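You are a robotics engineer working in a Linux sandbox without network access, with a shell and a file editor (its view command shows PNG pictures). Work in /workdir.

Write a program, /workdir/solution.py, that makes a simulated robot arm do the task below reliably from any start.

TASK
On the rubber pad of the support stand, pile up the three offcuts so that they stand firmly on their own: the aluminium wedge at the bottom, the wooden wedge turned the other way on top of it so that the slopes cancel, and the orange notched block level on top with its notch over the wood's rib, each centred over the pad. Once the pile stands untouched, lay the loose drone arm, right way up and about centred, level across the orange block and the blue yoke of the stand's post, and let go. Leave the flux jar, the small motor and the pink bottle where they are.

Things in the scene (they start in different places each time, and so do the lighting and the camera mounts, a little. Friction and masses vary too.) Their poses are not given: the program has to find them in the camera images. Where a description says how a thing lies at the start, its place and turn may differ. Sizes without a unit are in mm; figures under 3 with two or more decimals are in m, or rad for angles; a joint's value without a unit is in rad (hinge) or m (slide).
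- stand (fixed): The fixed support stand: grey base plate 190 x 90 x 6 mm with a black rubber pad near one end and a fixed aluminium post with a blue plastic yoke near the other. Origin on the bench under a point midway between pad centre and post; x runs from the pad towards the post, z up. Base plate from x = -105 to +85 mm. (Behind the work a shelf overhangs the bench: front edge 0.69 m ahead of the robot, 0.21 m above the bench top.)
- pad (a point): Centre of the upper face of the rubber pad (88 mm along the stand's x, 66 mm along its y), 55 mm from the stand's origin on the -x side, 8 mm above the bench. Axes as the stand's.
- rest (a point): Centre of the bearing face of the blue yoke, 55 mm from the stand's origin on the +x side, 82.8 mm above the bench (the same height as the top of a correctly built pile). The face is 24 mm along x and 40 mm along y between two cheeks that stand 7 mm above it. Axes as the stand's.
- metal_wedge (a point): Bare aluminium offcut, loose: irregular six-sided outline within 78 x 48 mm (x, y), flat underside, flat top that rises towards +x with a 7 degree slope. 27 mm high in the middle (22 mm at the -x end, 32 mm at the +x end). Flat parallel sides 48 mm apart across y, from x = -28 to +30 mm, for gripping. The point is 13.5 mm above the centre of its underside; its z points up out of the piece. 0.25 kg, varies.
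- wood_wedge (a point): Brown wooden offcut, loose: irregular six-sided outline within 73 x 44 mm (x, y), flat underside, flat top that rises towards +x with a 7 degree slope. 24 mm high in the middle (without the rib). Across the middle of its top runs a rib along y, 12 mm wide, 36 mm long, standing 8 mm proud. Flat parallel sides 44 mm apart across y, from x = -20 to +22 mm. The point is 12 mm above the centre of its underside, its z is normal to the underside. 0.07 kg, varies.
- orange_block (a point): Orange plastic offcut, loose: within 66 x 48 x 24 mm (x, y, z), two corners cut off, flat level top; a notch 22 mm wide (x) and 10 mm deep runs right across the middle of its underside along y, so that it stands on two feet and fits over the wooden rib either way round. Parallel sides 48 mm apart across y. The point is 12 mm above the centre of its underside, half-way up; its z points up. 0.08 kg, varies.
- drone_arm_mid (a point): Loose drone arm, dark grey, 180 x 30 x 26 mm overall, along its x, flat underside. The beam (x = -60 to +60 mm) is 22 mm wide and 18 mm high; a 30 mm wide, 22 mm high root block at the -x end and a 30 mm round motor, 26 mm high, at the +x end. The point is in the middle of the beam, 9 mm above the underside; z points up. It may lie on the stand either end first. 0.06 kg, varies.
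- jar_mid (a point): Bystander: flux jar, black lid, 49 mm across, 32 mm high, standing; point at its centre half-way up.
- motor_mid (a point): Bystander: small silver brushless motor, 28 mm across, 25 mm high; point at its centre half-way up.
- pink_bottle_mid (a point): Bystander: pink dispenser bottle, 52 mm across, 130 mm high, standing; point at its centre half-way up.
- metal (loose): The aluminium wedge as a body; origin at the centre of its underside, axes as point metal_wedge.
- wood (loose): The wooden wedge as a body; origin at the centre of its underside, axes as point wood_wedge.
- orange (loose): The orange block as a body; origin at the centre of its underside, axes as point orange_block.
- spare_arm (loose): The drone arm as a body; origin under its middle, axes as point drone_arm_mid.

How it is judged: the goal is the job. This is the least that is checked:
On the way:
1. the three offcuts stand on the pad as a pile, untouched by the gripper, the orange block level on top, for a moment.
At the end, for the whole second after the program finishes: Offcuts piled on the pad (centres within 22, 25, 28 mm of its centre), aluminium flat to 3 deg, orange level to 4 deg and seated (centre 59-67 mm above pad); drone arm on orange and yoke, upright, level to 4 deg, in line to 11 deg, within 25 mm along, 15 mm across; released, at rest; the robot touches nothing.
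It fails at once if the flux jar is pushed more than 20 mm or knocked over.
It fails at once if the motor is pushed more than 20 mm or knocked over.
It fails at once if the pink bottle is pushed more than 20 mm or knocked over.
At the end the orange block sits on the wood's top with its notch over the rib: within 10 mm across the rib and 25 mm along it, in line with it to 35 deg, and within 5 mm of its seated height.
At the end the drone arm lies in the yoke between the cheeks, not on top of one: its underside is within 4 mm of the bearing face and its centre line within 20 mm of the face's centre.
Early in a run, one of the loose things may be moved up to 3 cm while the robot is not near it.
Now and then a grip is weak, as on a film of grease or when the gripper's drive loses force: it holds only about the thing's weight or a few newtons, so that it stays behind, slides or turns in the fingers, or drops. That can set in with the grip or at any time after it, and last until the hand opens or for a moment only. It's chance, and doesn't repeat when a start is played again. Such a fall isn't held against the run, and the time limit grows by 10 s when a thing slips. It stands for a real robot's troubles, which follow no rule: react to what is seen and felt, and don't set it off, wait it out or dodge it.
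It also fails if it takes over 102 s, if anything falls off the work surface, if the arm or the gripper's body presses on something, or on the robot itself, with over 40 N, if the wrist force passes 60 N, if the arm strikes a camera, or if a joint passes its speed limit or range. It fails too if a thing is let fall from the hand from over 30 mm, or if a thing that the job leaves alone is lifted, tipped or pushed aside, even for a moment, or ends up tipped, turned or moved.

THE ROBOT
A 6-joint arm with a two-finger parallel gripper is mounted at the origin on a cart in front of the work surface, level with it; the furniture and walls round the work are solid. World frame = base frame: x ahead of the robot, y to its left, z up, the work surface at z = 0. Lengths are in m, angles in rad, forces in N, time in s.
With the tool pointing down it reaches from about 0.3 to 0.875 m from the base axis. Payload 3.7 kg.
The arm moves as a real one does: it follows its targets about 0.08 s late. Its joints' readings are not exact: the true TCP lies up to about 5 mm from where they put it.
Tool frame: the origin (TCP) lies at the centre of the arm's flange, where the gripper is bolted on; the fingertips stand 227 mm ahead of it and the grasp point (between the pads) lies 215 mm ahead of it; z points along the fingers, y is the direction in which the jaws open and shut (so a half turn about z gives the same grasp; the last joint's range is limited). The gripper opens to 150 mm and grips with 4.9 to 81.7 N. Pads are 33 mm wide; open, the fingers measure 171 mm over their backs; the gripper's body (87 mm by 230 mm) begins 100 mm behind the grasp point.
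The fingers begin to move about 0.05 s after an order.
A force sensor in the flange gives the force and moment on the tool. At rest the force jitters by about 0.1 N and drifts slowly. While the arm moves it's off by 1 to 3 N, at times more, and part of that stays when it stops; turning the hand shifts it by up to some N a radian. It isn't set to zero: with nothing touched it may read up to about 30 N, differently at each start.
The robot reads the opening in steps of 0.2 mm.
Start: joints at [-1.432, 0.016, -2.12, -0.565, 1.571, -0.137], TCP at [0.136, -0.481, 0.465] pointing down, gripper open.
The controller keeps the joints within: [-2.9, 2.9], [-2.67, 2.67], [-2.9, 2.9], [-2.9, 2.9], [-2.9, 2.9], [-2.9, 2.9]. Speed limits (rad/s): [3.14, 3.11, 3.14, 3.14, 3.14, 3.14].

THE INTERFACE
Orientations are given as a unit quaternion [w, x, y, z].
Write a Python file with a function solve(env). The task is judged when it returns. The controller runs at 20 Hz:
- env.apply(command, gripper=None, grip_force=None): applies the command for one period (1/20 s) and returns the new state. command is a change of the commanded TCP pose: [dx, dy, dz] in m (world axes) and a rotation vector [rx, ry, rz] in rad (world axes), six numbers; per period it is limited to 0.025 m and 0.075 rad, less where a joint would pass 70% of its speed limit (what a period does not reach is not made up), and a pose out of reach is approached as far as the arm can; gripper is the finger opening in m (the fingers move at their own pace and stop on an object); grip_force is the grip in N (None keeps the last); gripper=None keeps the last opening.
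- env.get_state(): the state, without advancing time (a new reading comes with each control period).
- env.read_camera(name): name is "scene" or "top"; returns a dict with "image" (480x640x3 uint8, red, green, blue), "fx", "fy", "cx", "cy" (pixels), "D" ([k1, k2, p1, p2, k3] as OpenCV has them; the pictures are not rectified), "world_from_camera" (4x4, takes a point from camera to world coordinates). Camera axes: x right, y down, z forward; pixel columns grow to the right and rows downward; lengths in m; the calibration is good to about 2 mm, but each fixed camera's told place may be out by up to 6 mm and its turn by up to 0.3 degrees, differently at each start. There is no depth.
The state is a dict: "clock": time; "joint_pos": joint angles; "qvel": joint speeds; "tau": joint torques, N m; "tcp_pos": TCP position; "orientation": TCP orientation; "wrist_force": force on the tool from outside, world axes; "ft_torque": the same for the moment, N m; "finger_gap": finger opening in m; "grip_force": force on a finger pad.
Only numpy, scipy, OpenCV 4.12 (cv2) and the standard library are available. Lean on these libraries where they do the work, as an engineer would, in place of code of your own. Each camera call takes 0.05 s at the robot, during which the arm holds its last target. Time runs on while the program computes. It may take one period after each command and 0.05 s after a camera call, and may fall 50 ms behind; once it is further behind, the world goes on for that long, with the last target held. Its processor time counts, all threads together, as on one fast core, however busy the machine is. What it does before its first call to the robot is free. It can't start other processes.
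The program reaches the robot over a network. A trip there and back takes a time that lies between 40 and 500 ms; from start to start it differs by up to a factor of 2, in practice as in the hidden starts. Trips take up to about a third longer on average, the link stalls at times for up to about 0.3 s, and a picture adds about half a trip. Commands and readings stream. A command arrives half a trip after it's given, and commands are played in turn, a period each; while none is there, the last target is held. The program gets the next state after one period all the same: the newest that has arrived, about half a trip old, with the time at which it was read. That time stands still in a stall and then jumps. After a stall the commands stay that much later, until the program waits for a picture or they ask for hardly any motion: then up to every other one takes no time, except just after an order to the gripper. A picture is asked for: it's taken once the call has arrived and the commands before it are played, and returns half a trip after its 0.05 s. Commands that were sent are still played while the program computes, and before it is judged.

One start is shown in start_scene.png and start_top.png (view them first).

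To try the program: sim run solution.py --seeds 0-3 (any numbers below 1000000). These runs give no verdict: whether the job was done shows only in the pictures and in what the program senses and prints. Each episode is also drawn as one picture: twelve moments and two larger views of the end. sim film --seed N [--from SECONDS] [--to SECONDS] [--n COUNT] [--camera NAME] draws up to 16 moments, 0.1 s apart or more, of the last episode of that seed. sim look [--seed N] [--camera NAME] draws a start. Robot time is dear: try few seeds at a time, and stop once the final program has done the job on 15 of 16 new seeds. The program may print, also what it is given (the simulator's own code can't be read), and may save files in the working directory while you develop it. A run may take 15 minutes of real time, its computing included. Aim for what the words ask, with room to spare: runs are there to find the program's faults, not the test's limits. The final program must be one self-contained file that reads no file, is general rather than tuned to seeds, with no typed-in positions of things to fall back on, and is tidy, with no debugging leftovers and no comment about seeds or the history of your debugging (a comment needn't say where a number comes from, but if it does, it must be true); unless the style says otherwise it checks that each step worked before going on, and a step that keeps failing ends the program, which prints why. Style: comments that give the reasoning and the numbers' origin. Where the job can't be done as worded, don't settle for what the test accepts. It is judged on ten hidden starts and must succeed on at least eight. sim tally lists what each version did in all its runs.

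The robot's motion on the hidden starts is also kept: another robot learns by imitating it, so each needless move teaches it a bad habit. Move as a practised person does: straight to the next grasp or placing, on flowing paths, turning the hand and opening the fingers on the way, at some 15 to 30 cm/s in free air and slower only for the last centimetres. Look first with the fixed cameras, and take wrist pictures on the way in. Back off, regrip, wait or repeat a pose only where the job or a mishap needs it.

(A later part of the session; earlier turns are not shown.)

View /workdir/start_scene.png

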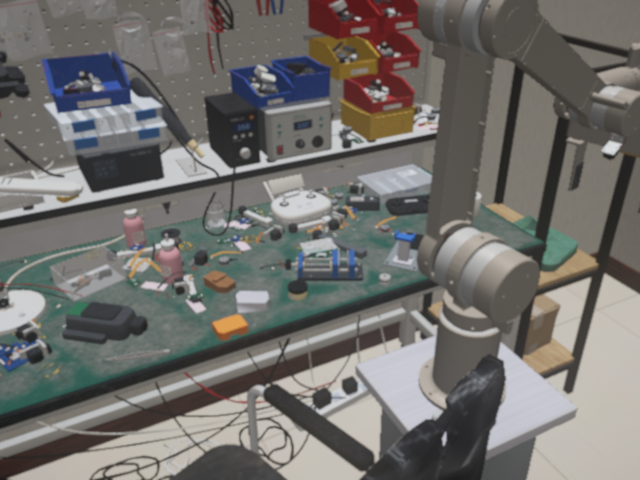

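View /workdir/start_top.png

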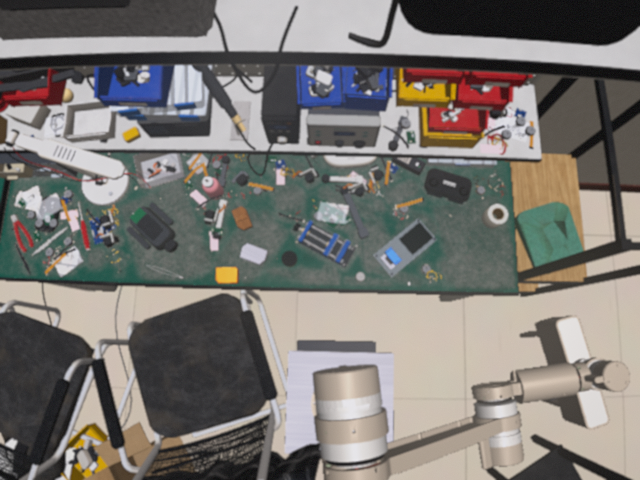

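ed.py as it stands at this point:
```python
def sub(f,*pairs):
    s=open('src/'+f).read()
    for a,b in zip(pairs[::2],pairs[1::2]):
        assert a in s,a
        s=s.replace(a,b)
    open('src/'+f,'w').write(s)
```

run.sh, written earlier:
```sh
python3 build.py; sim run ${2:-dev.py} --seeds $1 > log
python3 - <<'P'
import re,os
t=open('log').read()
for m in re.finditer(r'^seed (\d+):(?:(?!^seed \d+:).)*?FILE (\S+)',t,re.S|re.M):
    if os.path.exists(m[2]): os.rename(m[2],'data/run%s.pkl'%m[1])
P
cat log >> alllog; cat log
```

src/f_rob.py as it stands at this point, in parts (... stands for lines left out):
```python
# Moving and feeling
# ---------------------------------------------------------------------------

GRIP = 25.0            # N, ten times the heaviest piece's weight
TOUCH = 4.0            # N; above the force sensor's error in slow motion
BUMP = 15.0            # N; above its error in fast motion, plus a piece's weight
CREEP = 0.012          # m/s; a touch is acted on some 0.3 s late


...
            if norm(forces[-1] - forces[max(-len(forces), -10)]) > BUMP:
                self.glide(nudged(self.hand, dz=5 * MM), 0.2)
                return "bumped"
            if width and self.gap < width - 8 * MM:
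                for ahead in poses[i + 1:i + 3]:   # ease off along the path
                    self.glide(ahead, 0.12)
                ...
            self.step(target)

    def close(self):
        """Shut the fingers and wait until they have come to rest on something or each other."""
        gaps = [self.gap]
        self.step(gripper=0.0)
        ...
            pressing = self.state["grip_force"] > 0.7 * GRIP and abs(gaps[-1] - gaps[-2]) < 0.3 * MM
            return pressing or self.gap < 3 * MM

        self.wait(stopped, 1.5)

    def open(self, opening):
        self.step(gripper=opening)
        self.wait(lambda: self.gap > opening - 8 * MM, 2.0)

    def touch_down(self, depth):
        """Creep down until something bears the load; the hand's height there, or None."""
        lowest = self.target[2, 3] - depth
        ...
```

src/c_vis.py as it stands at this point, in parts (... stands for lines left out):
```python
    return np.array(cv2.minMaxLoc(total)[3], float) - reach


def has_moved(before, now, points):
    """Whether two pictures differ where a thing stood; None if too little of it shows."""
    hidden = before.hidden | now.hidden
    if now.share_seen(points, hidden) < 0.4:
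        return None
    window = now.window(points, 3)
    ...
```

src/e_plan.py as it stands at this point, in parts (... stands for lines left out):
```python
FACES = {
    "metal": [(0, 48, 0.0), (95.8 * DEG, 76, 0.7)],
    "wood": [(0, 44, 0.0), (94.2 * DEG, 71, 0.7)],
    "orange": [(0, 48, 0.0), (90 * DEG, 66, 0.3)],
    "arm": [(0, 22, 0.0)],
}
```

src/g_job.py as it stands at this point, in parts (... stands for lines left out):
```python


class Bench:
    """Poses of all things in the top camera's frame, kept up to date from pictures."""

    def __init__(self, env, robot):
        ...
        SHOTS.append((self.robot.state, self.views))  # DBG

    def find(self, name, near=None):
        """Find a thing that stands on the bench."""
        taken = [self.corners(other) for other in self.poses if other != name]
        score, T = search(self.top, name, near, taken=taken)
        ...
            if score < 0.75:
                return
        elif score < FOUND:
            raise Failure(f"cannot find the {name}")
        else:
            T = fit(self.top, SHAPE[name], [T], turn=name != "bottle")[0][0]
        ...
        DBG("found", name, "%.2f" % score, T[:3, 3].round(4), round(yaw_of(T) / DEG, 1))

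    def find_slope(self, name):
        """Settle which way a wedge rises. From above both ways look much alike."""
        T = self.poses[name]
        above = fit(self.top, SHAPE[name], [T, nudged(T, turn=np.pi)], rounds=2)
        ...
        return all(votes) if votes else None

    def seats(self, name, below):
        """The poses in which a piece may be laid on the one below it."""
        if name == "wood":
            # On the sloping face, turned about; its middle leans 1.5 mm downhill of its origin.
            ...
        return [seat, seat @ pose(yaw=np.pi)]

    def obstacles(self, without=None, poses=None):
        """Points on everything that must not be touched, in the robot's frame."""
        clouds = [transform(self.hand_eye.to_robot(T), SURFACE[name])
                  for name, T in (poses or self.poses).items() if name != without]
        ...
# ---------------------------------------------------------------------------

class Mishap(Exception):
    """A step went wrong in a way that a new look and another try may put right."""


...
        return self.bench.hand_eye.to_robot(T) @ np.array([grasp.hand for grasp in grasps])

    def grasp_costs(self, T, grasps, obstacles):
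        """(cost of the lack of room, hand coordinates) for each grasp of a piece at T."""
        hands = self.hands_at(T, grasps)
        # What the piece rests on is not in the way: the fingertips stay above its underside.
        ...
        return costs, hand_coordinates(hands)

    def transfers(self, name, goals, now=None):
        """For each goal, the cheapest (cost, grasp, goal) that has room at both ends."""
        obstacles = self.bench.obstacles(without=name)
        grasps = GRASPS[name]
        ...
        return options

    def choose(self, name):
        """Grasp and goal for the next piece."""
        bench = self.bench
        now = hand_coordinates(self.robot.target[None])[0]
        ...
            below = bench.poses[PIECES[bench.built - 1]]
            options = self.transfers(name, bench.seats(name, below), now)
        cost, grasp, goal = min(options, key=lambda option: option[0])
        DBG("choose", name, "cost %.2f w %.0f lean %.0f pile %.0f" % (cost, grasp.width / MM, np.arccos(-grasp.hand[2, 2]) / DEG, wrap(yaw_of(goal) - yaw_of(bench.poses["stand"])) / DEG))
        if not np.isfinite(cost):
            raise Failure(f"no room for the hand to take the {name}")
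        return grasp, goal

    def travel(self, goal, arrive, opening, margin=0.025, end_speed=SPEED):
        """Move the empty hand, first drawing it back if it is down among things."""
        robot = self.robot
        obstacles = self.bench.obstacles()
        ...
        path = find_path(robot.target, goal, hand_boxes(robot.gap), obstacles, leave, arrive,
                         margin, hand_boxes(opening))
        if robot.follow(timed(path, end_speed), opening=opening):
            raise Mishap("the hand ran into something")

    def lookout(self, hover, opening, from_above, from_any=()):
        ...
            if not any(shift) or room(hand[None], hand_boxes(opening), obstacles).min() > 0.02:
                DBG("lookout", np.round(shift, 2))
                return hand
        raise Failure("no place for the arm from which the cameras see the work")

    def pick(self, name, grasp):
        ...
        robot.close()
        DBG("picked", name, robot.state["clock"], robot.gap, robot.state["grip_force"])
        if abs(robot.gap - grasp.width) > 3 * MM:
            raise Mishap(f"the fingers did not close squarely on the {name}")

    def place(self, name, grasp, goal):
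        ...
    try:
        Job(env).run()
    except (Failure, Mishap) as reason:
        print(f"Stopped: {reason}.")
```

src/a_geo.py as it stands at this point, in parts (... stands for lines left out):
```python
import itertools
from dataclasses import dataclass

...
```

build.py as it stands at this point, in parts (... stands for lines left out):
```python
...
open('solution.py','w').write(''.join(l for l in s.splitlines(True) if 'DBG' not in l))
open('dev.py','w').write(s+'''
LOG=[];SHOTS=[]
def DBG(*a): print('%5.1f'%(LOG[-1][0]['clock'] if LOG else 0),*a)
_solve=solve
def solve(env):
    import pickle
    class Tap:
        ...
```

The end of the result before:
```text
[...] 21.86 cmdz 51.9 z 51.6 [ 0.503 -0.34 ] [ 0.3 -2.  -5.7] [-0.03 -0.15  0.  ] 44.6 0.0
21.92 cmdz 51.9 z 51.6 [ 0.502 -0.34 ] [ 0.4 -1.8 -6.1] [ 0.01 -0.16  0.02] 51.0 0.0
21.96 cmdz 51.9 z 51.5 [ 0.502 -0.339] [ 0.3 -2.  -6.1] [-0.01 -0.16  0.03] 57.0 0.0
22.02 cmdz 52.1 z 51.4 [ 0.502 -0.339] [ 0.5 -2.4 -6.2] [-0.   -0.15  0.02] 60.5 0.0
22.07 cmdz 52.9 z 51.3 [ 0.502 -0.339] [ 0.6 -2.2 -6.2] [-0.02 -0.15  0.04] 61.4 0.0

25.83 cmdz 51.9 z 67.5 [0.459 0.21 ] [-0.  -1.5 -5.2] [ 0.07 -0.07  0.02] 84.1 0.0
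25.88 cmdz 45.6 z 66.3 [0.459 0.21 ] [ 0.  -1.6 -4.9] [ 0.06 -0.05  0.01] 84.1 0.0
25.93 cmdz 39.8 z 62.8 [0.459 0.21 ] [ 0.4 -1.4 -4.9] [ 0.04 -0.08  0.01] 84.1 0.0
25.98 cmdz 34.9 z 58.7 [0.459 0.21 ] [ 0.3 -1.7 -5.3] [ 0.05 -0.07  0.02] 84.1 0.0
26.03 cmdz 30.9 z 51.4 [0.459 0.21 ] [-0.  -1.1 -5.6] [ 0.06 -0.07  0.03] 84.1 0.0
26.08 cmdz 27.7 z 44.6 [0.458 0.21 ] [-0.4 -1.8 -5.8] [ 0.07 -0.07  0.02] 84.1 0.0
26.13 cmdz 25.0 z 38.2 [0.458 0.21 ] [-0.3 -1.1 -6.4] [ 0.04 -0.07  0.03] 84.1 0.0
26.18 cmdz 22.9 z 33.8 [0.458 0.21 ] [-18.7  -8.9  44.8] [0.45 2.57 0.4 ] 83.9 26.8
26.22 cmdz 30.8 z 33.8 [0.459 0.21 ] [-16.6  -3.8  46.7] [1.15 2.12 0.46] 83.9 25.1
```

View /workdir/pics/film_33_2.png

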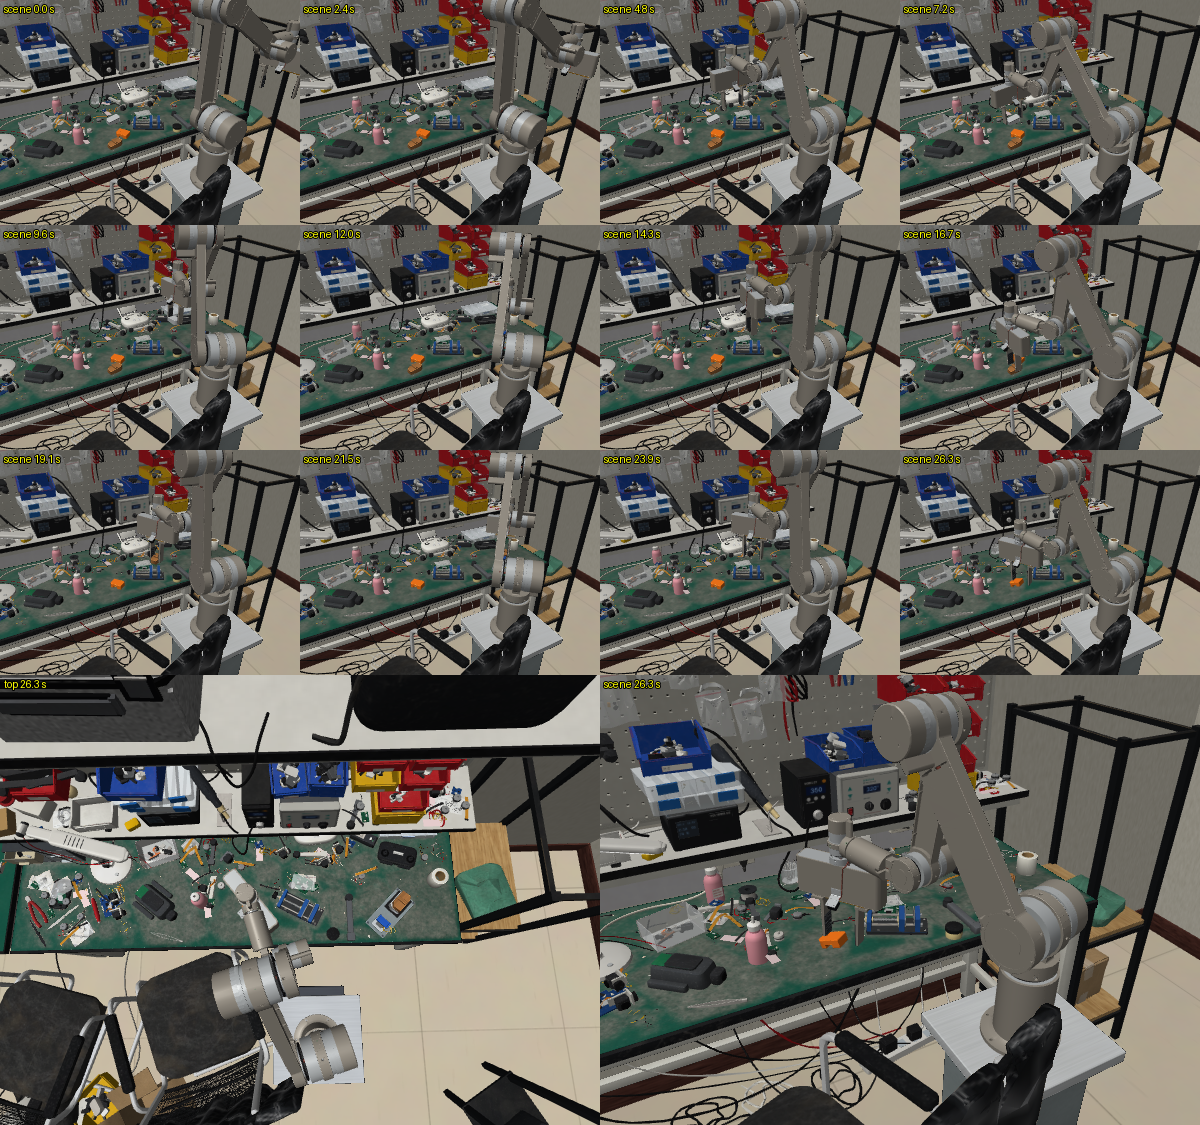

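```bash
cd /workdir; export OMP_NUM_THREADS=1 OPENBLAS_NUM_THREADS=1; python3 - <<'E'
from ed import sub
sub('f_rob.py','''GRIP = 25.0            # N, ten times the heaviest piece's weight
''','''# The arm is stiff (about 11 N/mm) and a touch is acted on some 0.3 s late. So the grip is
# light enough for a piece to give way in the fingers, and the last millimetres are slow.
GRIP = 15.0            # N, six times the heaviest piece's weight
''','''CREEP = 0.012          # m/s; a touch is acted on some 0.3 s late''','CREEP = 0.010          # m/s',
'width - 8 * MM:','width - 5 * MM:',
'''        """Shut the fingers and wait until they have come to rest on something or each other."""''','''        """Shut the fingers; False if they neither meet nor press with their proper force."""''',
'        self.wait(stopped, 1.5)','        return self.wait(stopped, 1.2)')
s=open('src/f_rob.py').read()
s=s[:s.index('    def touch_down')]+'''    def touch_down(self, expected, beyond=8 * MM):
        """Creep down until something bears the load; the hand's height there, or None."""
        lowest = expected - beyond
        free, clock, stale = [], None, 0
        for _ in range(int(((self.target[2, 3] - lowest + 1.5 * beyond) / CREEP + 1) / PERIOD)):
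            free.append(self.force[2])
            if self.force[2] - np.percentile(free, 30) > TOUCH:
                height = self.hand[2, 3]
                self.step(nudged(self.target, dz=height - self.target[2, 3]))
                return height
            stale = stale + 1 if self.state["clock"] == clock else 0
            clock = self.state["clock"]
            speed = CREEP if self.target[2, 3] > expected + MM else 0.4 * CREEP
            if stale >= 2:   # the link has stalled: do not press on unfelt
                speed = 0
            self.step(nudged(self.target, dz=-min(speed * PERIOD, self.target[2, 3] - lowest)))
        return None
'''
open('src/f_rob.py','w').write(s)
sub('c_vis.py','def has_moved(before, now, points):','def has_moved(before, now, points, screened):','before.hidden | now.hidden\n','before.hidden | now.hidden | screened\n')
sub('e_plan.py','(90 * DEG, 66, 0.3)','(90 * DEG, 66, 0.5)')
E
cat > src/g_job.py <<'E'


# ---------------------------------------------------------------------------
# What is known of the bench
# ---------------------------------------------------------------------------

PAD = np.array([-55, 0, 8]) * MM    # in the stand's frame
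REST_HEIGHT = 82.8 * MM
FOUND = 0.4      # search score; a thing in plain view gets 0.7 to 1.2, a half covered one 0.5
SURE = 15        # lead in misfit that settles which way a wedge rises; in plain view it is over 50
# How far from its goal a piece may lie (along, across, turn): about half of what the task allows.
TOLERANCE = {"metal": (9 * MM, 9 * MM, 15 * DEG), "wood": (9 * MM, 8 * MM, 12 * DEG),
             "orange": (6.5 * MM, 8 * MM, 15 * DEG), "arm": (13 * MM, 7 * MM, 5 * DEG)}


class Bench:
    """Poses of all things in the top camera's frame, kept up to date from pictures."""

    def __init__(self, env, robot):
        self.env, self.robot = env, robot
        self.poses = {}
        self.seen_in = {}       # the pictures in which each thing's pose was measured
        self.stale = {}         # things that have to be found anew, and how far they may have gone
        self.doubtful = set()   # wedges whose direction could not be made out
        self.goals = {}         # where the pieces laid so far were meant to go, bottom first
        self.empty = {}         # for each of those, a top picture from before it was laid
        self.first = self.views = {name: View(env.read_camera(name)) for name in ("top", "scene")}
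        self.hand_eye = HandEye(self.top)
        # At the start the hand shows faintly against the floor, far from the work.
        self.hand_eye.watch_hand(self.top, robot.hand, noise=2 * MM)
        for name in ("stand", "orange", "bottle", "wood", "metal", "arm", "jar", "motor"):
            self.find(name)
        self.scene.centre += picture_shift(self.scene, self.poses)
        self.mask()
        for name in ("metal", "wood"):
            self.find_slope(name)
        self.fixture = fixture_points(self.top, [self.corners(name) for name in self.poses])

    @property
    def top(self):
        return self.views["top"]

    @property
    def scene(self):
        return self.views["scene"]

    @property
    def pad(self):
        return transform(self.poses["stand"], PAD)

    def corners(self, name):
        return transform(self.poses[name], corners_of(SHAPE[name]))

    def whereabouts(self, name):
        """Corners of the space in which a thing is to be looked for."""
        return (self.corners(name)[:, None] + self.stale.get(name, 0) * BALL[1::3] * (1, 1, 0)
                ).reshape(-1, 3)

    def hidden_by(self, camera, hand, gap):
        """Mask of what the robot would hide."""
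        return self.first[camera].silhouette(robot_hulls(self.hand_eye.to_camera(hand), gap), 2)

    def screened(self, camera, name):
        """Mask of what the tall bottle hides of another thing."""
        return self.first[camera].silhouette([self.corners("bottle")] * (name != "bottle"), 1)

    def mask(self):
        for camera, view in self.views.items():
            view.hidden = self.hidden_by(camera, self.robot.hand, self.robot.gap)

    def look(self, cameras=("scene", "top")):
        """New pictures, the top one last, when the arm has come to rest; note what has moved."""
        self.views = {name: View(self.env.read_camera(name), self.first[name]) for name in cameras}
        self.robot.step()
        self.robot.settle()
        self.hand_eye.watch_hand(self.top, self.robot.hand)
        self.mask()
        for name in set(self.poses) - set(self.goals) - set(self.stale) - {"stand"}:
            votes = [has_moved(self.seen_in[name][camera], view, self.corners(name),
                               self.screened(camera, name)) for camera, view in self.views.items()]
            if True in votes and False not in votes:
                DBG("MOVED", name, votes)
                self.stale[name] = 0.03

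    def refresh(self):
        """Find anew those moved things that the top camera can see."""
        for name in list(self.stale):
            if self.top.share_seen(self.whereabouts(name)) > 0.85:
                before = self.poses[name]
                self.find(name, before[:3, 3], self.stale.pop(name) + 0.015)
                if name in ("metal", "wood"):
                    self.find_slope(name)

    def find(self, name, near=None, reach=None):
        """Find a thing that stands on the bench."""
        taken = [self.corners(other) for other in self.poses
                 if other != name and other not in self.stale]
        score, T = search(self.top, name, near, reach, taken=taken)
        if name in ("jar", "motor"):
            # These two may be buried in clutter, bits of which look like them. A faint
            # match, or one that all but touches an offcut, is taken for such a bit.
            crowded = min(norm((T - self.poses[other])[:2, 3]) for other in OFFCUTS) < 0.06
            if score < (1.08 if crowded else 0.75):
                self.poses.pop(name, None)
                return
        elif score < FOUND:
            raise Failure(f"cannot find the {name}")
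        else:
            T = fit(self.top, SHAPE[name], [T], turn=name != "bottle")[0][0]
        self.poses[name], self.seen_in[name] = T, self.views
        DBG("found", name, "%.2f" % score, T[:3, 3].round(4), round(yaw_of(T) / DEG, 1))

    def find_slope(self, name):
        """Settle which way a wedge rises. From above both ways look much alike."""
        T = self.poses[name]
        above = fit(self.top, SHAPE[name], [T, nudged(T, turn=np.pi)], rounds=2)
        scene = copy.copy(self.scene)
        scene.hidden = scene.hidden | self.screened("scene", name)
        aslant = fit(scene, SHAPE[name], [T for T, _ in above], turn=False)
        misfits = [a[1] + b[1] for a, b in zip(above, aslant)]
        self.poses[name] = above[np.argmin(misfits)][0]
        self.doubtful.discard(name)
        if np.ptp(misfits) < SURE:
            self.doubtful.add(name)
        DBG("slope", name, np.round(misfits), round(yaw_of(self.poses[name]) / DEG))

    def check_laid(self, name):
        """Measure the topmost piece; if it is not as meant, it no longer counts as laid."""
        goal = self.goals[name]
        score, T = search(self.top, name, goal[:3, 3], 0.03, goal[2, 3])
        if score < FOUND:
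            DBG("laid", name, "MISSING", score)
            del self.goals[name]
            self.stale[name] = 0.10
            return False
        turn = wrap(yaw_of(T) - yaw_of(goal), PATTERN[name][0])
        guesses = [goal, nudged(goal, *(T - goal)[:2, 3], 0, turn)]
        T, _ = min(fit(self.top, SHAPE[name], guesses, empty=self.empty[name], rounds=4),
                   key=lambda result: result[1])
        off = inv(goal) @ T
        self.poses[name] = goal @ pose(*off[:2, 3], yaw=yaw_of(off))
        self.seen_in[name] = self.views
        DBG("laid", name, "%.2f" % score, round(_), (off[:2, 3] / MM).round(1), round(yaw_of(off) / DEG, 1))
        if (abs(np.r_[off[:2, 3], wrap(yaw_of(off), np.pi)]) > TOLERANCE[name]).any():
            del self.goals[name]
            if name in ("orange", "arm"):   # it may be riding on the rib or a cheek
                self.poses[name][2, 3] += 3 * MM
        return name in self.goals

    def seats(self, name, below):
        """The poses in which a piece may be laid on the one below it."""
        if name == "wood":
            # On the sloping face, turned about; its middle leans 1.5 mm downhill of its origin.
            face = below @ pose(z=27 * MM, pitch=-SLOPE)
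            x, y, _ = transform(inv(below), self.pad)
            return [face @ pose(x + 1.5 * MM, y, yaw=np.pi)]
        if name == "orange":
            # Across the rib the rib decides; along it, the pad's centre does.
            face = below @ pose(z=24 * MM, pitch=-SLOPE)
            seat = face @ pose(y=transform(inv(face), self.pad)[1])
        else:
            seat = self.poses["stand"] @ pose(z=REST_HEIGHT)
        return [seat, seat @ pose(yaw=np.pi)]

    def obstacles(self, without=None):
        """Points on everything that must not be touched, in the robot's frame."""
        clouds = [transform(self.hand_eye.to_robot(T), SURFACE[name])
                  for name, T in self.poses.items() if name != without]
        if len(self.fixture):
            clouds.append(self.fixture - np.r_[self.hand_eye.offset(self.fixture.mean(0)), 0])
        return np.vstack(clouds)
E
cat > src/h_job.py <<'E'


# ---------------------------------------------------------------------------
# The job
# ---------------------------------------------------------------------------

class Mishap(Exception):
    """A step went wrong in a way that a new look and another try may put right."""


# The pile is best in line with the pad, but may be turned to give the hand room.
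PILE_TURNS = np.array([0, 15, -15, 30, -30, 45, -45]) * DEG
MOST_MISHAPS = 6


class Job:
    def __init__(self, env):
        self.robot = Robot(env)
        self.bench = Bench(env, self.robot)

    # -- Choosing ------------------------------------------------------------

    def hands_at(self, T, grasps):
        return self.bench.hand_eye.to_robot(T) @ np.array([grasp.hand for grasp in grasps])

    def grasp_costs(self, T, grasps, obstacles):
        """(cost of the lack of room, hand coordinates) for each grasp of a piece at T."""
        hands = self.hands_at(T, grasps)
        # What the piece rests on is not in the way: the fingertips stay above its underside.
        obstacles = obstacles[transform(inv(T), obstacles)[:, 2] > 3 * MM]
        # The nearest points will do, tall ones counting as nearer because the body is wide.
        near = np.argsort(norm(obstacles[:, :2] - T[:2, 3], axis=1) - obstacles[:, 2])[:300]
        openings = np.array([grasp.opening for grasp in grasps])
        costs = np.zeros(len(grasps))
        for opening in set(openings):
            same = openings == opening
            costs[same] = tightness(room(hands[same], hand_boxes(opening), obstacles[near]).min(1))
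        return costs, hand_coordinates(hands)

    def transfers(self, name, goals, now=None):
        """For each goal, the cheapest (cost, grasp, goal) that has room at both ends."""
        obstacles = self.bench.obstacles(without=name)
        grasps = GRASPS[name]
        pick, here = self.grasp_costs(self.bench.poses[name], grasps, obstacles)
        pick += [grasp.cost for grasp in grasps]
        if now is not None:
            # Once the hand is there, turning it to another grasp is a move of its own.
            there = norm(now[:2] - here[0, :2]) < 0.2
            pick += (0.6 if there else 0.2) * norm((here - now)[:, 3:] * (1, 3, 3), axis=1)
        keep = np.argsort(pick)[:12]
        grasps, pick, here = [grasps[i] for i in keep], pick[keep], here[keep]
        options = []
        for goal in goals:
            place, there = self.grasp_costs(goal, grasps, obstacles)
            costs = pick + place + 0.2 * abs(there - here)[:, 3]
            options.append((costs.min(), grasps[costs.argmin()], goal))
        return options

    def choose(self, name):
        """Grasp and goal for the next piece."""
        bench = self.bench
        now = hand_coordinates(self.robot.target[None])[0]
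        if name == "metal":
            # The way the first piece is laid binds the other two, so look ahead to them.
            turns = np.tile(PILE_TURNS, 2)
            yaws = yaw_of(bench.poses["stand"]) + turns + np.repeat([0, np.pi], len(PILE_TURNS))
            metals = [pose(*bench.pad, yaw) for yaw in yaws]
            woods = [bench.seats("wood", T)[0] for T in metals]
            oranges = [bench.seats("orange", T)[0] for T in woods]
            wood = np.array([cost for cost, _, _ in self.transfers("wood", woods)])
            orange = np.array([cost for cost, _, _ in self.transfers("orange", oranges)])
            orange = np.minimum(orange, np.roll(orange, len(PILE_TURNS)))   # fits either way
            extra = 2.5 * abs(turns) + np.minimum(wood, 10) + np.minimum(orange, 10)
            options = [(cost + more, grasp, goal) for (cost, grasp, goal), more
                       in zip(self.transfers(name, metals, now), extra)]
        else:
            below = bench.poses[PIECES[PIECES.index(name) - 1]]
            options = self.transfers(name, bench.seats(name, below), now)
        cost, grasp, goal = min(options, key=lambda option: option[0])
        DBG("choose", name, "cost %.2f w %.0f lean %.0f pile %.0f" % (cost, grasp.width / MM, np.arccos(-grasp.hand[2, 2]) / DEG, wrap(yaw_of(goal) - yaw_of(bench.poses["stand"])) / DEG))
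        if not np.isfinite(cost):
            raise Failure(f"no room for the hand to take the {name}")
        return grasp, goal

    def lookout(self, hover, opening, measure, watch=()):
        """The pose nearest to `hover` at which the arm leaves things in view.

        The top camera must see those to `measure`; for those to `watch` either camera will do.
        """
        bench = self.bench
        obstacles = bench.obstacles()
        come_from = (self.robot.target - hover)[:3, 3]

        def can_watch(name, masks):
            return any(bench.first[camera].share_seen(
                bench.corners(name),
                mask | bench.seen_in[name][camera].hidden | bench.screened(camera, name)) > 0.55
                for camera, mask in masks.items())

        shifts = itertools.product((0, -0.05, -0.1), np.arange(-9, 10) * 0.04, (0, 0.05, 0.11))
        for shift in sorted(shifts, key=lambda s: norm(s) + 0.5 * norm(come_from - s)):
            hand = nudged(hover, *shift)
            if any(shift) and hand[2, 3] < 0.09:
                continue
            masks = {"top": bench.hidden_by("top", hand, opening)}
            if any(bench.top.share_seen(bench.whereabouts(name), masks["top"]) < 0.95
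                   for name in measure):
                continue
            masks["scene"] = bench.hidden_by("scene", hand, opening)
            if not all(can_watch(name, masks) for name in watch):
                continue
            if not any(shift) or room(hand[None], hand_boxes(opening), obstacles).min() > 0.03:
                DBG("lookout", np.round(shift, 2))
                return hand
        raise Failure("no place for the arm from which the cameras see the work")

    # -- Doing ---------------------------------------------------------------

    def travel(self, goal, arrive, opening, end_speed=SPEED):
        """Move the empty hand, first drawing it back if it is down among things."""
        robot, bench = self.robot, self.bench
        obstacles = bench.obstacles()
        fingers = room(robot.target[None], hand_boxes(robot.gap), obstacles)[0, 3:5].min()
        leave = HOVER if fingers < 0.015 and end_speed == SPEED else 0.0
        # Until the second look, anything may be 3 cm from where it was seen.
        margin = 0.045 if bench.views is bench.first or "bottle" in bench.stale else 0.025
        path = find_path(robot.target, goal, hand_boxes(robot.gap), obstacles, leave, arrive,
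                         margin, hand_boxes(opening))
        if robot.follow(timed(path, end_speed), opening=opening):
            raise Mishap("the hand ran into something")

    def inspect(self, hover, opening, name=None):
        """Go to (or near) `hover`, and check the pile and the next piece's surroundings.

        Returns True if all that the next step depends on is known and in order.
        """
        bench = self.bench

        def neighbours():
            return [other for other in bench.poses if name and other not in ("stand", *bench.goals)
                    and norm((bench.poses[other] - bench.poses[name])[:2, 3])
                    < (0.20 if other == "bottle" else 0.13)]

        topmost = list(bench.goals)[-1:]
        measure = topmost + [other for other in neighbours() if other in bench.stale]
        watch = [other for other in neighbours() if other in (name, "bottle")
                 and other not in bench.stale]
        self.travel(self.lookout(hover, opening, measure, watch), 0.02 if name else 0.0, opening)
        bench.look()
        if topmost and not bench.check_laid(topmost[0]):
            raise Mishap(f"the {topmost[0]} does not lie where it should")
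        bench.refresh()
        return not any(other in bench.stale for other in neighbours())

    def pick(self, name, grasp):
        robot, bench = self.robot, self.bench
        hand = self.hands_at(bench.poses[name], [grasp])[0]
        bench.stale[name] = 0.02   # until it is held, in case the fingers knock it
        self.travel(hand, 0.8 * HOVER, grasp.opening, end_speed=0.02)
        if not robot.close():
            print(f"The grip on the {name} is too weak: gripping again.")
            robot.open(grasp.opening)
            robot.close()
        DBG("picked", name, "%.1f" % ((robot.gap - grasp.width) / MM), round(robot.state["grip_force"]))
        if abs(robot.gap - grasp.width) > 3 * MM:
            robot.open(max(grasp.opening, robot.gap + 12 * MM))
            raise Mishap(f"the fingers did not close squarely on the {name}")
        del bench.stale[name]

    def carry(self, name, grasp, hand):
        robot, bench = self.robot, self.bench
        start = robot.target
        boxes = np.vstack([hand_boxes(grasp.width), held_box(name, grasp)])
        path = find_path(start, hand, boxes, bench.obstacles(without=name), HOVER, 0.03)
        trouble = robot.follow(timed(path, 0.02), width=grasp.width)
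        DBG("carried", trouble, robot.hand[:3, 3].round(3), "gap %.1f" % ((robot.gap - grasp.width) / MM), round(robot.state["grip_force"]))
        self.check_held(name, grasp)
        return trouble

    def check_held(self, name, grasp):
        robot, bench = self.robot, self.bench
        if robot.gap > grasp.width - 5 * MM:
            return
        robot.step(gripper=grasp.opening)
        if norm((robot.hand - bench.poses[name])[:3, 3]) > 0.06:
            bench.poses[name] = pose(*robot.hand[:2, 3])
            bench.stale[name] = 0.08
        raise Mishap(f"the {name} slipped from the fingers")

    def lay(self, name, grasp, goal):
        """Carry the held piece to its goal, feel it down and let go."""
        robot, bench = self.robot, self.bench
        hand = self.hands_at(goal, [grasp])[0]
        # The slow part starts above the 8 mm rib or the 7 mm cheeks, which may be met first.
        above = 11 * MM if name in ("orange", "arm") else 5 * MM
        self.carry(name, grasp, nudged(hand, dz=above))
        height = robot.touch_down(hand[2, 3])
        DBG("touch", name, height and round((height - hand[2, 3]) / MM, 1))
        self.check_held(name, grasp)
        bench.poses[name], bench.goals[name], bench.empty[name] = goal, goal, bench.top
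        robot.step(gripper=grasp.opening)
        bench.look(["top"])   # while the fingers open: the hand's error here, and the whole bench
        robot.open(grasp.opening)

    def advance(self):
        """Lay the next piece, or look at the finished work; True when all is done."""
        robot, bench = self.robot, self.bench
        if len(bench.goals) == len(PIECES):
            return self.inspect(robot.target @ pose(z=-HOVER), GRASPS["arm"][0].opening)
        name = PIECES[len(bench.goals)]
        if bench.stale.get(name, 0) > 0.03:   # lost: there is nothing to head for yet
            self.inspect(nudged(robot.target, dz=0.02), GRASPS[name][0].opening, name)
        grasp, goal = self.choose(name)
        hover = self.hands_at(bench.poses[name], [grasp])[0] @ pose(z=-HOVER)
        if self.inspect(hover, grasp.opening, name):
            grasp, goal = self.choose(name)
            self.pick(name, grasp)
            self.lay(name, grasp, goal)
        return False

    def run(self):
        for _ in range(MOST_MISHAPS):
            try:
                while not self.advance():
                    pass
                return
            except Mishap as mishap:
                print(f"At {self.robot.state['clock']:.1f} s {mishap}.")
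        raise Failure("too many steps went wrong")


def solve(env):
    cv2.setNumThreads(1)   # the time of all threads counts
    try:
        Job(env).run()
        print("Done: the pile stands and the drone arm lies across it and the yoke.")
    except Failure as reason:
        print(f"Stopped: {reason}.")
E
python3 - <<'E'
from ed import sub
sub('a_geo.py','import itertools','import copy\nimport itertools')
sub('g_job.py','''        return (self.corners(name)[:, None] + self.stale.get(name, 0) * BALL[1::3] * (1, 1, 0)
                ).reshape(-1, 3)''','''        strays = np.c_[circle(self.stale.get(name, 0)), np.zeros(12)]
        return (self.corners(name)[:, None] + strays).reshape(-1, 3)''')
s=open('build.py').read()
s=s.replace("def DBG(*a): print(","def DBG(*a):\n    if a[0]=='path rank' and a[1]<25 or a[0]=='lookout' and not a[1].any() or a[0]=='found' and not LOG and float(a[2])>.65: return\n    print(")
open('build.py','w').write(s)
E
bash run.sh 1-6
```

```text
seed 1: stopped at 6.61 s: the force at the wrist passed 60 N (6.61 s, 1.47 s of it while the program computed)
  peaks (forces smoothed over 0.04 s; joint_speed as a share of its limit): {'wrist_N': 63.14, 'joint_speed': 0.24}
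  printed:
      0.0 learn [-4.6  6.3] [-4.6  6.3] 2.0
      0.0 slope metal [ 65. 121.] -5
      0.0 slope wood [192. 293.] 16
      0.0 choose metal cost 1.44 w 48 lean 0 pile -180
      0.0 lookout [ 0.   -0.12  0.05]
      5.4 learn [-2.6  4.6] [1.6 1.2] 0.3
      5.4 choose metal cost 1.03 w 48 lean 0 pile -180
    FILE data/r0.228675.pkl
seed 2: ran (43.27 s, 1.79 s of it while the program computed)
  peaks (forces smoothed over 0.04 s; joint_speed as a share of its limit): {'wrist_N': 18.22, 'joint_speed': 0.4}
  printed:
      0.0 learn [ 2.5 -1.8] [ 2.5 -1.8] 0.3
      0.0 slope metal [273. 129.] -81
      0.0 slope wood [215. 121.] -80
      0.0 choose metal cost 2.44 w 76 lean 0 pile 0
      6.2 learn [6.5 0.4] [4.4 1.2] 1.3
      6.2 MOVED orange [True, None]
      6.2 choose metal cost 2.11 w 76 lean 0 pile 0
      7.6 picked metal 0.6 15
     10.9 carried None [ 0.484 -0.323  0.036] gap 0.6 15
     11.7 touch metal 0.8
     12.0 learn [ 5.6 -4.3] [ 0.6 -2.7] 3.2
     12.1 choose wood cost 0.29 w 44 lean 0 pile 180
     15.9 learn [8.1 0.8] [2.9 0.4] 6.1
     15.9 laid metal 0.98 44 [-0.3 -0.9] 1.4
     15.9 found orange 1.09 [0.4765 0.2375 0.    ] 37.5
     15.9 choose wood cost 0.13 w 44 lean 0 pile -179
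     17.4 picked wood -0.1 15
     20.7 carried None [ 0.484 -0.321  0.066] gap -0.1 15
     21.5 touch wood 0.8
     21.9 learn [ 5.7 -2.8] [0.  0.8] 0.5
     22.0 choose orange cost 0.76 w 48 lean 0 pile -179
     22.0 lookout [-0.05 -0.12  0.05]
     25.0 learn [5.8 1.6] [-0.7  1.8] 4.2
     25.0 laid wood 1.00 63 [-0.2 -1. ] 0.9
     25.0 choose orange cost 0.55 w 48 lean 0 pile -178
     26.9 picked orange -0.0 15
     30.0 carried None [ 0.484 -0.321  0.093] gap -0.0 15
     31.7 touch orange 0.6
     32.1 learn [ 5.3 -2.8] [-0.2  0.1] 0.0
     32.2 choose arm cost 0.59 w 22 lean 0 pile -180
     32.2 lookout [-0.1  -0.04  0.05]
     34.4 learn [ 5.  -1.9] [-0.  -0.5] 0.2
     34.4 laid orange 0.94 103 [-1.5 -0.9] 0.1
     34.4 choose arm cost 0.15 w 22 lean 0 pile -180
     36.3 picked arm -0.1 15
     38.1 carried None [ 0.444 -0.282  0.121] gap -0.1 15
     39.7 touch arm 0.4
     40.2 learn [ 5.3 -2.5] [-0.   0.1] 0.0
     40.2 lookout [ 0.   -0.08  0.05]
     41.7 learn [ 4.2 -3. ] [-0.5 -0. ] 0.3
     41.7 laid arm 0.52 176 [ 0.9 -0.5] -0.1
    Done: the pile stands and the drone arm lies across it and the yoke.
    FILE data/r0.214947.pkl
seed 3: ran (41.22 s, 1.3 s of it while the program computed)
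  peaks (forces smoothed over 0.04 s; joint_speed as a share of its limit): {'wrist_N': 14.59, 'joint_speed': 0.55}
  printed:
      0.0 learn [ 0.3 -7.4] [ 0.3 -7.4] 1.5
      0.0 found arm 0.50 [0.6048 0.0057 0.    ] 34.2
      0.0 slope metal [132. 315.] 53
      0.0 slope wood [129. 241.] 20
      0.0 choose metal cost 0.95 w 48 lean 0 pile 0
      6.0 learn [ 1.8 -4.5] [0.7 0. ] 0.0
      6.0 choose metal cost 0.73 w 48 lean 0 pile 0
      7.5 picked metal -0.0 15
     10.6 carried None [ 0.569 -0.193  0.037] gap -0.0 15
     11.4 touch metal 0.8
     11.8 learn [ 2.3 -6.9] [ 0.3 -1.1] 0.7
     11.9 choose wood cost 0.05 w 44 lean 0 pile -180
     15.4 learn [ 1.7 -3.8] [0.  0.7] 0.4
     15.4 laid metal 0.90 32 [0.4 2.8] -0.1
     15.4 choose wood cost 0.02 w 44 lean 0 pile 180
     16.8 picked wood -0.1 15
     19.8 carried None [ 0.569 -0.192  0.061] gap -0.1 15
     20.7 touch wood 0.7
     21.1 learn [ 2.7 -7.6] [ 0.4 -1.2] 1.6
     21.2 choose orange cost 0.54 w 48 lean 0 pile 180
     24.2 learn [ 2.3 -4.4] [0.8 0.4] 0.8
     24.2 laid wood 0.99 38 [-1.4 -1.3] 0.1
     24.2 choose orange cost 0.46 w 48 lean 0 pile -180
     25.6 picked orange -0.0 15
     28.1 carried None [ 0.568 -0.192  0.09 ] gap -0.0 15
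     29.7 touch orange 0.3
     30.1 learn [ 2.6 -6.8] [ 0.3 -0. ] 0.1
     30.1 choose arm cost 0.67 w 22 lean 12 pile -180
     32.5 learn [ 2.5 -5.6] [0.2 0.2] 0.1
     32.5 laid orange 1.03 71 [-0.2 -1.8] -0.3
     32.5 choose arm cost 0.52 w 22 lean 12 pile -180
     33.9 picked arm -0.2 15
     35.8 carried None [ 0.513 -0.205  0.118] gap -0.2 15
     37.5 touch arm 0.8
     37.9 learn [ 2.  -6.6] [0.1 0.2] 0.1
     38.0 lookout [-0.1  -0.04  0.  ]
     39.7 learn [ 1.3 -6.3] [-0.   0.6] 0.4
     39.7 laid arm 0.58 145 [-2.2 -1.1] 1.0
    Done: the pile stands and the drone arm lies across it and the yoke.
    FILE data/r0.230197.pkl
seed 4: ran (47.51 s, 1.98 s of it while the program computed)
  peaks (forces smoothed over 0.04 s; joint_speed as a share of its limit): {'wrist_N': 19.55, 'joint_speed': 0.55}
  printed:
      0.0 learn [-6.8  5.6] [-6.8  5.6] 2.7
      0.0 slope metal [193.  58.] -57
      0.0 slope wood [249. 123.] -7
      0.0 choose metal cost 2.58 w 48 lean 0 pile 180
      0.0 lookout [-0.05 -0.04  0.05]
      6.0 learn [-1.3  0.8] [ 3.9 -1.8] 1.4
      6.0 MOVED metal [True, None]
      6.0 choose metal cost 2.44 w 48 lean 0 pile 180
      6.0 lookout [-0.05  0.08  0.05]
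      7.6 learn [-2.1 -0.5] [-1.4 -1.3] 2.5
      7.6 found metal 1.17 [0.5319 0.3059 0.    ] 127.6
      7.6 slope metal [194.  55.] -57
      7.6 choose metal cost 2.45 w 48 lean 0 pile 180
      9.5 picked metal -0.0 15
     12.9 carried None [ 0.495 -0.339  0.035] gap -0.0 15
     13.8 touch metal 0.6
     14.1 learn [-5.7  2.7] [-0.4  0.5] 0.1
     14.2 choose wood cost 1.35 w 71 lean 0 pile -0
     14.2 lookout [ 0.   -0.04  0.05]
     18.5 learn [-0.4  1.2] [0.8 1.2] 1.8
     18.5 MOVED bottle [True, None]
     18.5 laid metal 0.96 37 [-0.2 -1. ] -0.5
     18.5 choose wood cost 1.19 w 71 lean 0 pile -0
     18.5 lookout [-0.05  0.12  0.05]
     20.4 learn [-0.5  1.4] [-0.7  0.8] 1.0
     20.4 laid metal 0.95 37 [-0.2 -1. ] -0.5
     20.4 found bottle 0.71 [0.3934 0.3235 0.    ] 0.0
     20.4 choose wood cost 1.19 w 71 lean 0 pile -0
     22.3 picked wood 0.3 15
     26.2 carried None [ 0.495 -0.338  0.06 ] gap 0.2 15
     26.7 touch wood 4.3
     27.0 learn [-6.1  2.1] [-0.7 -0.4] 0.6
     27.1 choose orange cost 2.22 w 48 lean 30 pile -0
     30.7 learn [-2.2  1.3] [0.  0.6] 0.5
     30.7 laid wood 1.00 85 [-1.3  1.3] 2.0
     30.7 choose orange cost 1.96 w 48 lean 30 pile 1
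     32.1 picked orange -0.0 15
     35.1 carried None [ 0.493 -0.335  0.101] gap -0.0 15
     36.6 touch orange 1.1
     37.1 learn [-6.1  3.3] [-1.   0.9] 1.8
     37.1 choose arm cost 0.49 w 22 lean 0 pile -180
     37.1 lookout [0.   0.04 0.05]
     39.2 learn [-4.4  2.6] [0.  0.6] 0.4
     39.2 laid orange 0.96 88 [1.2 1.2] 0.1
     39.2 choose arm cost 0.15 w 22 lean 0 pile -180
     40.9 picked arm -0.1 15
     42.7 carried None [ 0.457 -0.299  0.114] gap -0.1 15
     44.2 touch arm 0.4
     44.5 learn [-5.4  2.4] [ 0.3 -0.2] 0.1
     44.6 lookout [ 0.   -0.08  0.  ]
     46.1 learn [-6.9  2.8] [-0.8 -0.1] 0.7
     46.1 laid arm 0.56 144 [ 3.1 -0.4] -0.7
    Done: the pile stands and the drone arm lies across it and the yoke.
    FILE data/r0.230559.pkl
seed 5: ran (60.3 s, 2.0 s of it while the program computed)
  peaks (forces smoothed over 0.04 s; joint_speed as a share of its limit): {'wrist_N': 24.01, 'joint_speed': 0.4}
  printed:
      0.0 learn [-2.6  0.9] [-2.6  0.9] 0.3
      0.0 slope metal [259.  84.] -70
      0.0 slope wood [186.  93.] -38
      0.0 choose metal cost 1.97 w 76 lean 0 pile 0
      0.0 lookout [ 0.   -0.04  0.05]
      5.8 learn [ 1.6 -1.4] [ 3.5 -1.6] 1.0
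      5.8 MOVED wood [True, True]
      5.8 choose metal cost 1.63 w 76 lean 0 pile 0
      5.8 lookout [-0.1   0.04  0.05]
      7.5 learn [ 3.3 -1. ] [ 1.5 -0. ] 1.8
      7.5 found wood 1.13 [0.4943 0.2227 0.    ] 144.5
      7.5 slope wood [169.  85.] -38
      7.5 choose metal cost 1.47 w 76 lean 0 pile 0
      9.5 picked metal 0.6 15
     10.4 carried dropped [0.513 0.286 0.089] gap -75.3 0
    At 10.4 s the metal slipped from the fingers.
     10.4 lookout [ 0.  -0.2  0. ]
     12.4 learn [ 1.  -1.5] [ 0.1 -0.1] 0.0
     12.4 found metal 1.15 [0.5098 0.3323 0.    ] 111.0
     12.4 slope metal [257.  82.] -73
     12.4 choose metal cost 1.50 w 76 lean 0 pile 0
     12.4 lookout [ 0.   -0.04  0.05]
     14.7 learn [ 2.6 -1.6] [ 0.4 -0.2] 0.2
     14.7 choose metal cost 1.46 w 76 lean 0 pile 0
     16.4 picked metal 0.6 15
     19.5 carried None [ 0.519 -0.184  0.036] gap 0.6 15
     22.4 touch metal -7.6
     22.7 learn [ 0.7 -4.2] [ 0.8 -2.7] 5.6
     22.8 choose wood cost 0.29 w 44 lean 0 pile 180
     25.6 learn [ 3.2 -1.4] [1.  0.3] 1.3
     25.6 laid metal 0.96 45 [-0.5 -0.2] 1.0
     25.6 choose wood cost 0.04 w 44 lean 0 pile -179
     27.0 picked wood -0.1 15
     29.6 carried None [ 0.518 -0.182  0.064] gap -0.1 15
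     30.6 touch wood 0.8
     31.0 learn [ 0.2 -2.9] [-0.3  0.1] 0.1
     31.1 choose orange cost 0.72 w 48 lean 0 pile 1
     34.7 learn [ 4.5 -0.1] [1.3 0.5] 2.2
     34.7 laid wood 0.99 79 [-1.6 -0.4] 1.3
     34.7 choose orange cost 0.47 w 48 lean 0 pile 2
     36.2 picked orange -0.0 15
     39.5 carried None [ 0.518 -0.181  0.1  ] gap -0.0 15
     41.1 touch orange 0.7
     41.5 learn [ 0.2 -2.8] [-0.1 -0. ] 0.0
     41.6 choose arm cost 0.51 w 22 lean 0 pile 180
     43.8 learn [ 0.6 -2.9] [-0.6 -0. ] 0.4
     43.8 laid orange 0.97 75 [0.  0.6] -0.7
     43.8 choose arm cost 0.13 w 22 lean 0 pile 180
     45.2 picked arm -0.1 15
     47.0 carried None [ 0.468 -0.157  0.114] gap -0.1 15
     48.3 touch arm 0.9
     48.8 learn [ 0.  -2.5] [-0.  -0.1] 0.0
     48.9 lookout [-0.05 -0.12  0.  ]
     50.6 learn [-0.9 -2.1] [0.  0.2] 0.1
     50.6 laid arm 0.53 175 [17.6 -0.5] -1.4
    At 50.6 s the arm does not lie where it should.
     50.6 choose arm cost 0.02 w 22 lean 0 pile 180
     50.6 lookout [ 0.   -0.08  0.05]
     52.2 learn [-0.9 -2.2] [-0.2  0.4] 0.2
     52.2 laid orange 0.50 292 [-0.9  0.8] -0.6
     52.2 choose arm cost 0.00 w 22 lean 0 pile 180
     54.0 picked arm -0.1 15
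     55.2 carried None [ 0.467 -0.158  0.126] gap -0.1 15
     56.4 touch arm 3.4
     57.0 learn [ 0.1 -2.4] [ 0.  -0.1] 0.0
     57.0 lookout [-0.05 -0.12  0.  ]
     58.8 learn [-0.9 -1.8] [0.1 0.4] 0.2
     58.8 laid arm 0.54 203 [ 1.3 -1.3] -1.3
    Done: the pile stands and the drone arm lies across it and the yoke.
    FILE data/r0.203947.pkl
seed 6: ran (43.41 s, 2.02 s of it while the program computed)
  peaks (forces smoothed over 0.04 s; joint_speed as a share of its limit): {'wrist_N': 14.74, 'joint_speed': 0.47}
  printed:
      0.0 learn [-0.4 -2.8] [-0.4 -2.8] 0.2
      0.0 found wood 0.61 [0.5419 0.4358 0.    ] 52.7
      0.0 slope metal [237.  53.] -23
      0.0 slope wood [340. 362.] 56
      0.0 choose metal cost 1.99 w 48 lean 12 pile -180
      6.8 learn [-0.2 -0.9] [-0.2  0.8] 0.0
      6.8 choose metal cost 1.77 w 48 lean 12 pile -180
      8.3 picked metal -0.0 15
     11.3 carried None [ 0.549 -0.216  0.041] gap -0.0 15
     12.2 touch metal 0.8
     12.8 learn [ 0.8 -2.3] [ 0.7 -0.6] 0.4
     12.8 choose wood cost 1.21 w 71 lean 0 pile 0
     16.9 learn [-0.3 -1.4] [-0.3 -0.7] 0.3
     16.9 laid metal 1.00 22 [ 0.2 -1.7] 0.1
     16.9 choose wood cost 1.07 w 71 lean 0 pile 0
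     18.4 picked wood 0.3 15
     21.9 carried None [ 0.548 -0.214  0.068] gap 0.3 15
     22.8 touch wood 1.1
     23.3 learn [ 1.7 -3.3] [ 1.1 -1.2] 2.4
     23.3 choose orange cost 0.54 w 48 lean 0 pile -180
     26.4 learn [ 0.6 -0.9] [0.3 0.8] 0.8
     26.4 laid wood 0.93 60 [-2.4  0.6] 2.1
     26.4 choose orange cost 0.48 w 48 lean 0 pile -178
     27.9 picked orange -0.0 15
     30.5 carried None [ 0.551 -0.215  0.092] gap -0.0 15
     32.1 touch orange 0.2
     32.6 learn [ 1.5 -2.5] [ 0.3 -0.1] 0.1
     32.6 choose arm cost 0.09 w 22 lean 0 pile -180
     32.6 lookout [0.   0.04 0.05]
     34.7 learn [ 0.1 -1.4] [-1.   0.4] 1.4
     34.7 laid orange 0.99 51 [ 0.5 -1.2] -0.4
     34.7 choose arm cost 0.03 w 22 lean 0 pile -180
     36.3 picked arm -0.1 15
     38.0 carried None [ 0.497 -0.198  0.122] gap -0.1 15
     39.4 touch arm 1.0
     40.1 learn [ 1.1 -2.2] [0.2 0.1] 0.1
     40.1 lookout [ 0.   -0.12  0.  ]
     41.9 learn [ 0.8 -1.9] [-0.4  0.7] 0.8
     41.9 laid arm 0.49 118 [ 2.4 -1. ] -1.1
    Done: the pile stands and the drone arm lies across it and the yoke.
    FILE data/r0.211837.pkl
seed 1 drawn, picture: /workdir/pics/film_39_1.png
seed 2 drawn, picture: /workdir/pics/film_39_2.png
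seed 3 drawn, picture: /workdir/pics/film_39_3.png
seed 4 drawn, picture: /workdir/pics/film_39_4.png
seed 5 drawn, picture: /workdir/pics/film_39_5.png
seed 6 drawn, picture: /workdir/pics/film_39_6.png
6 run
```

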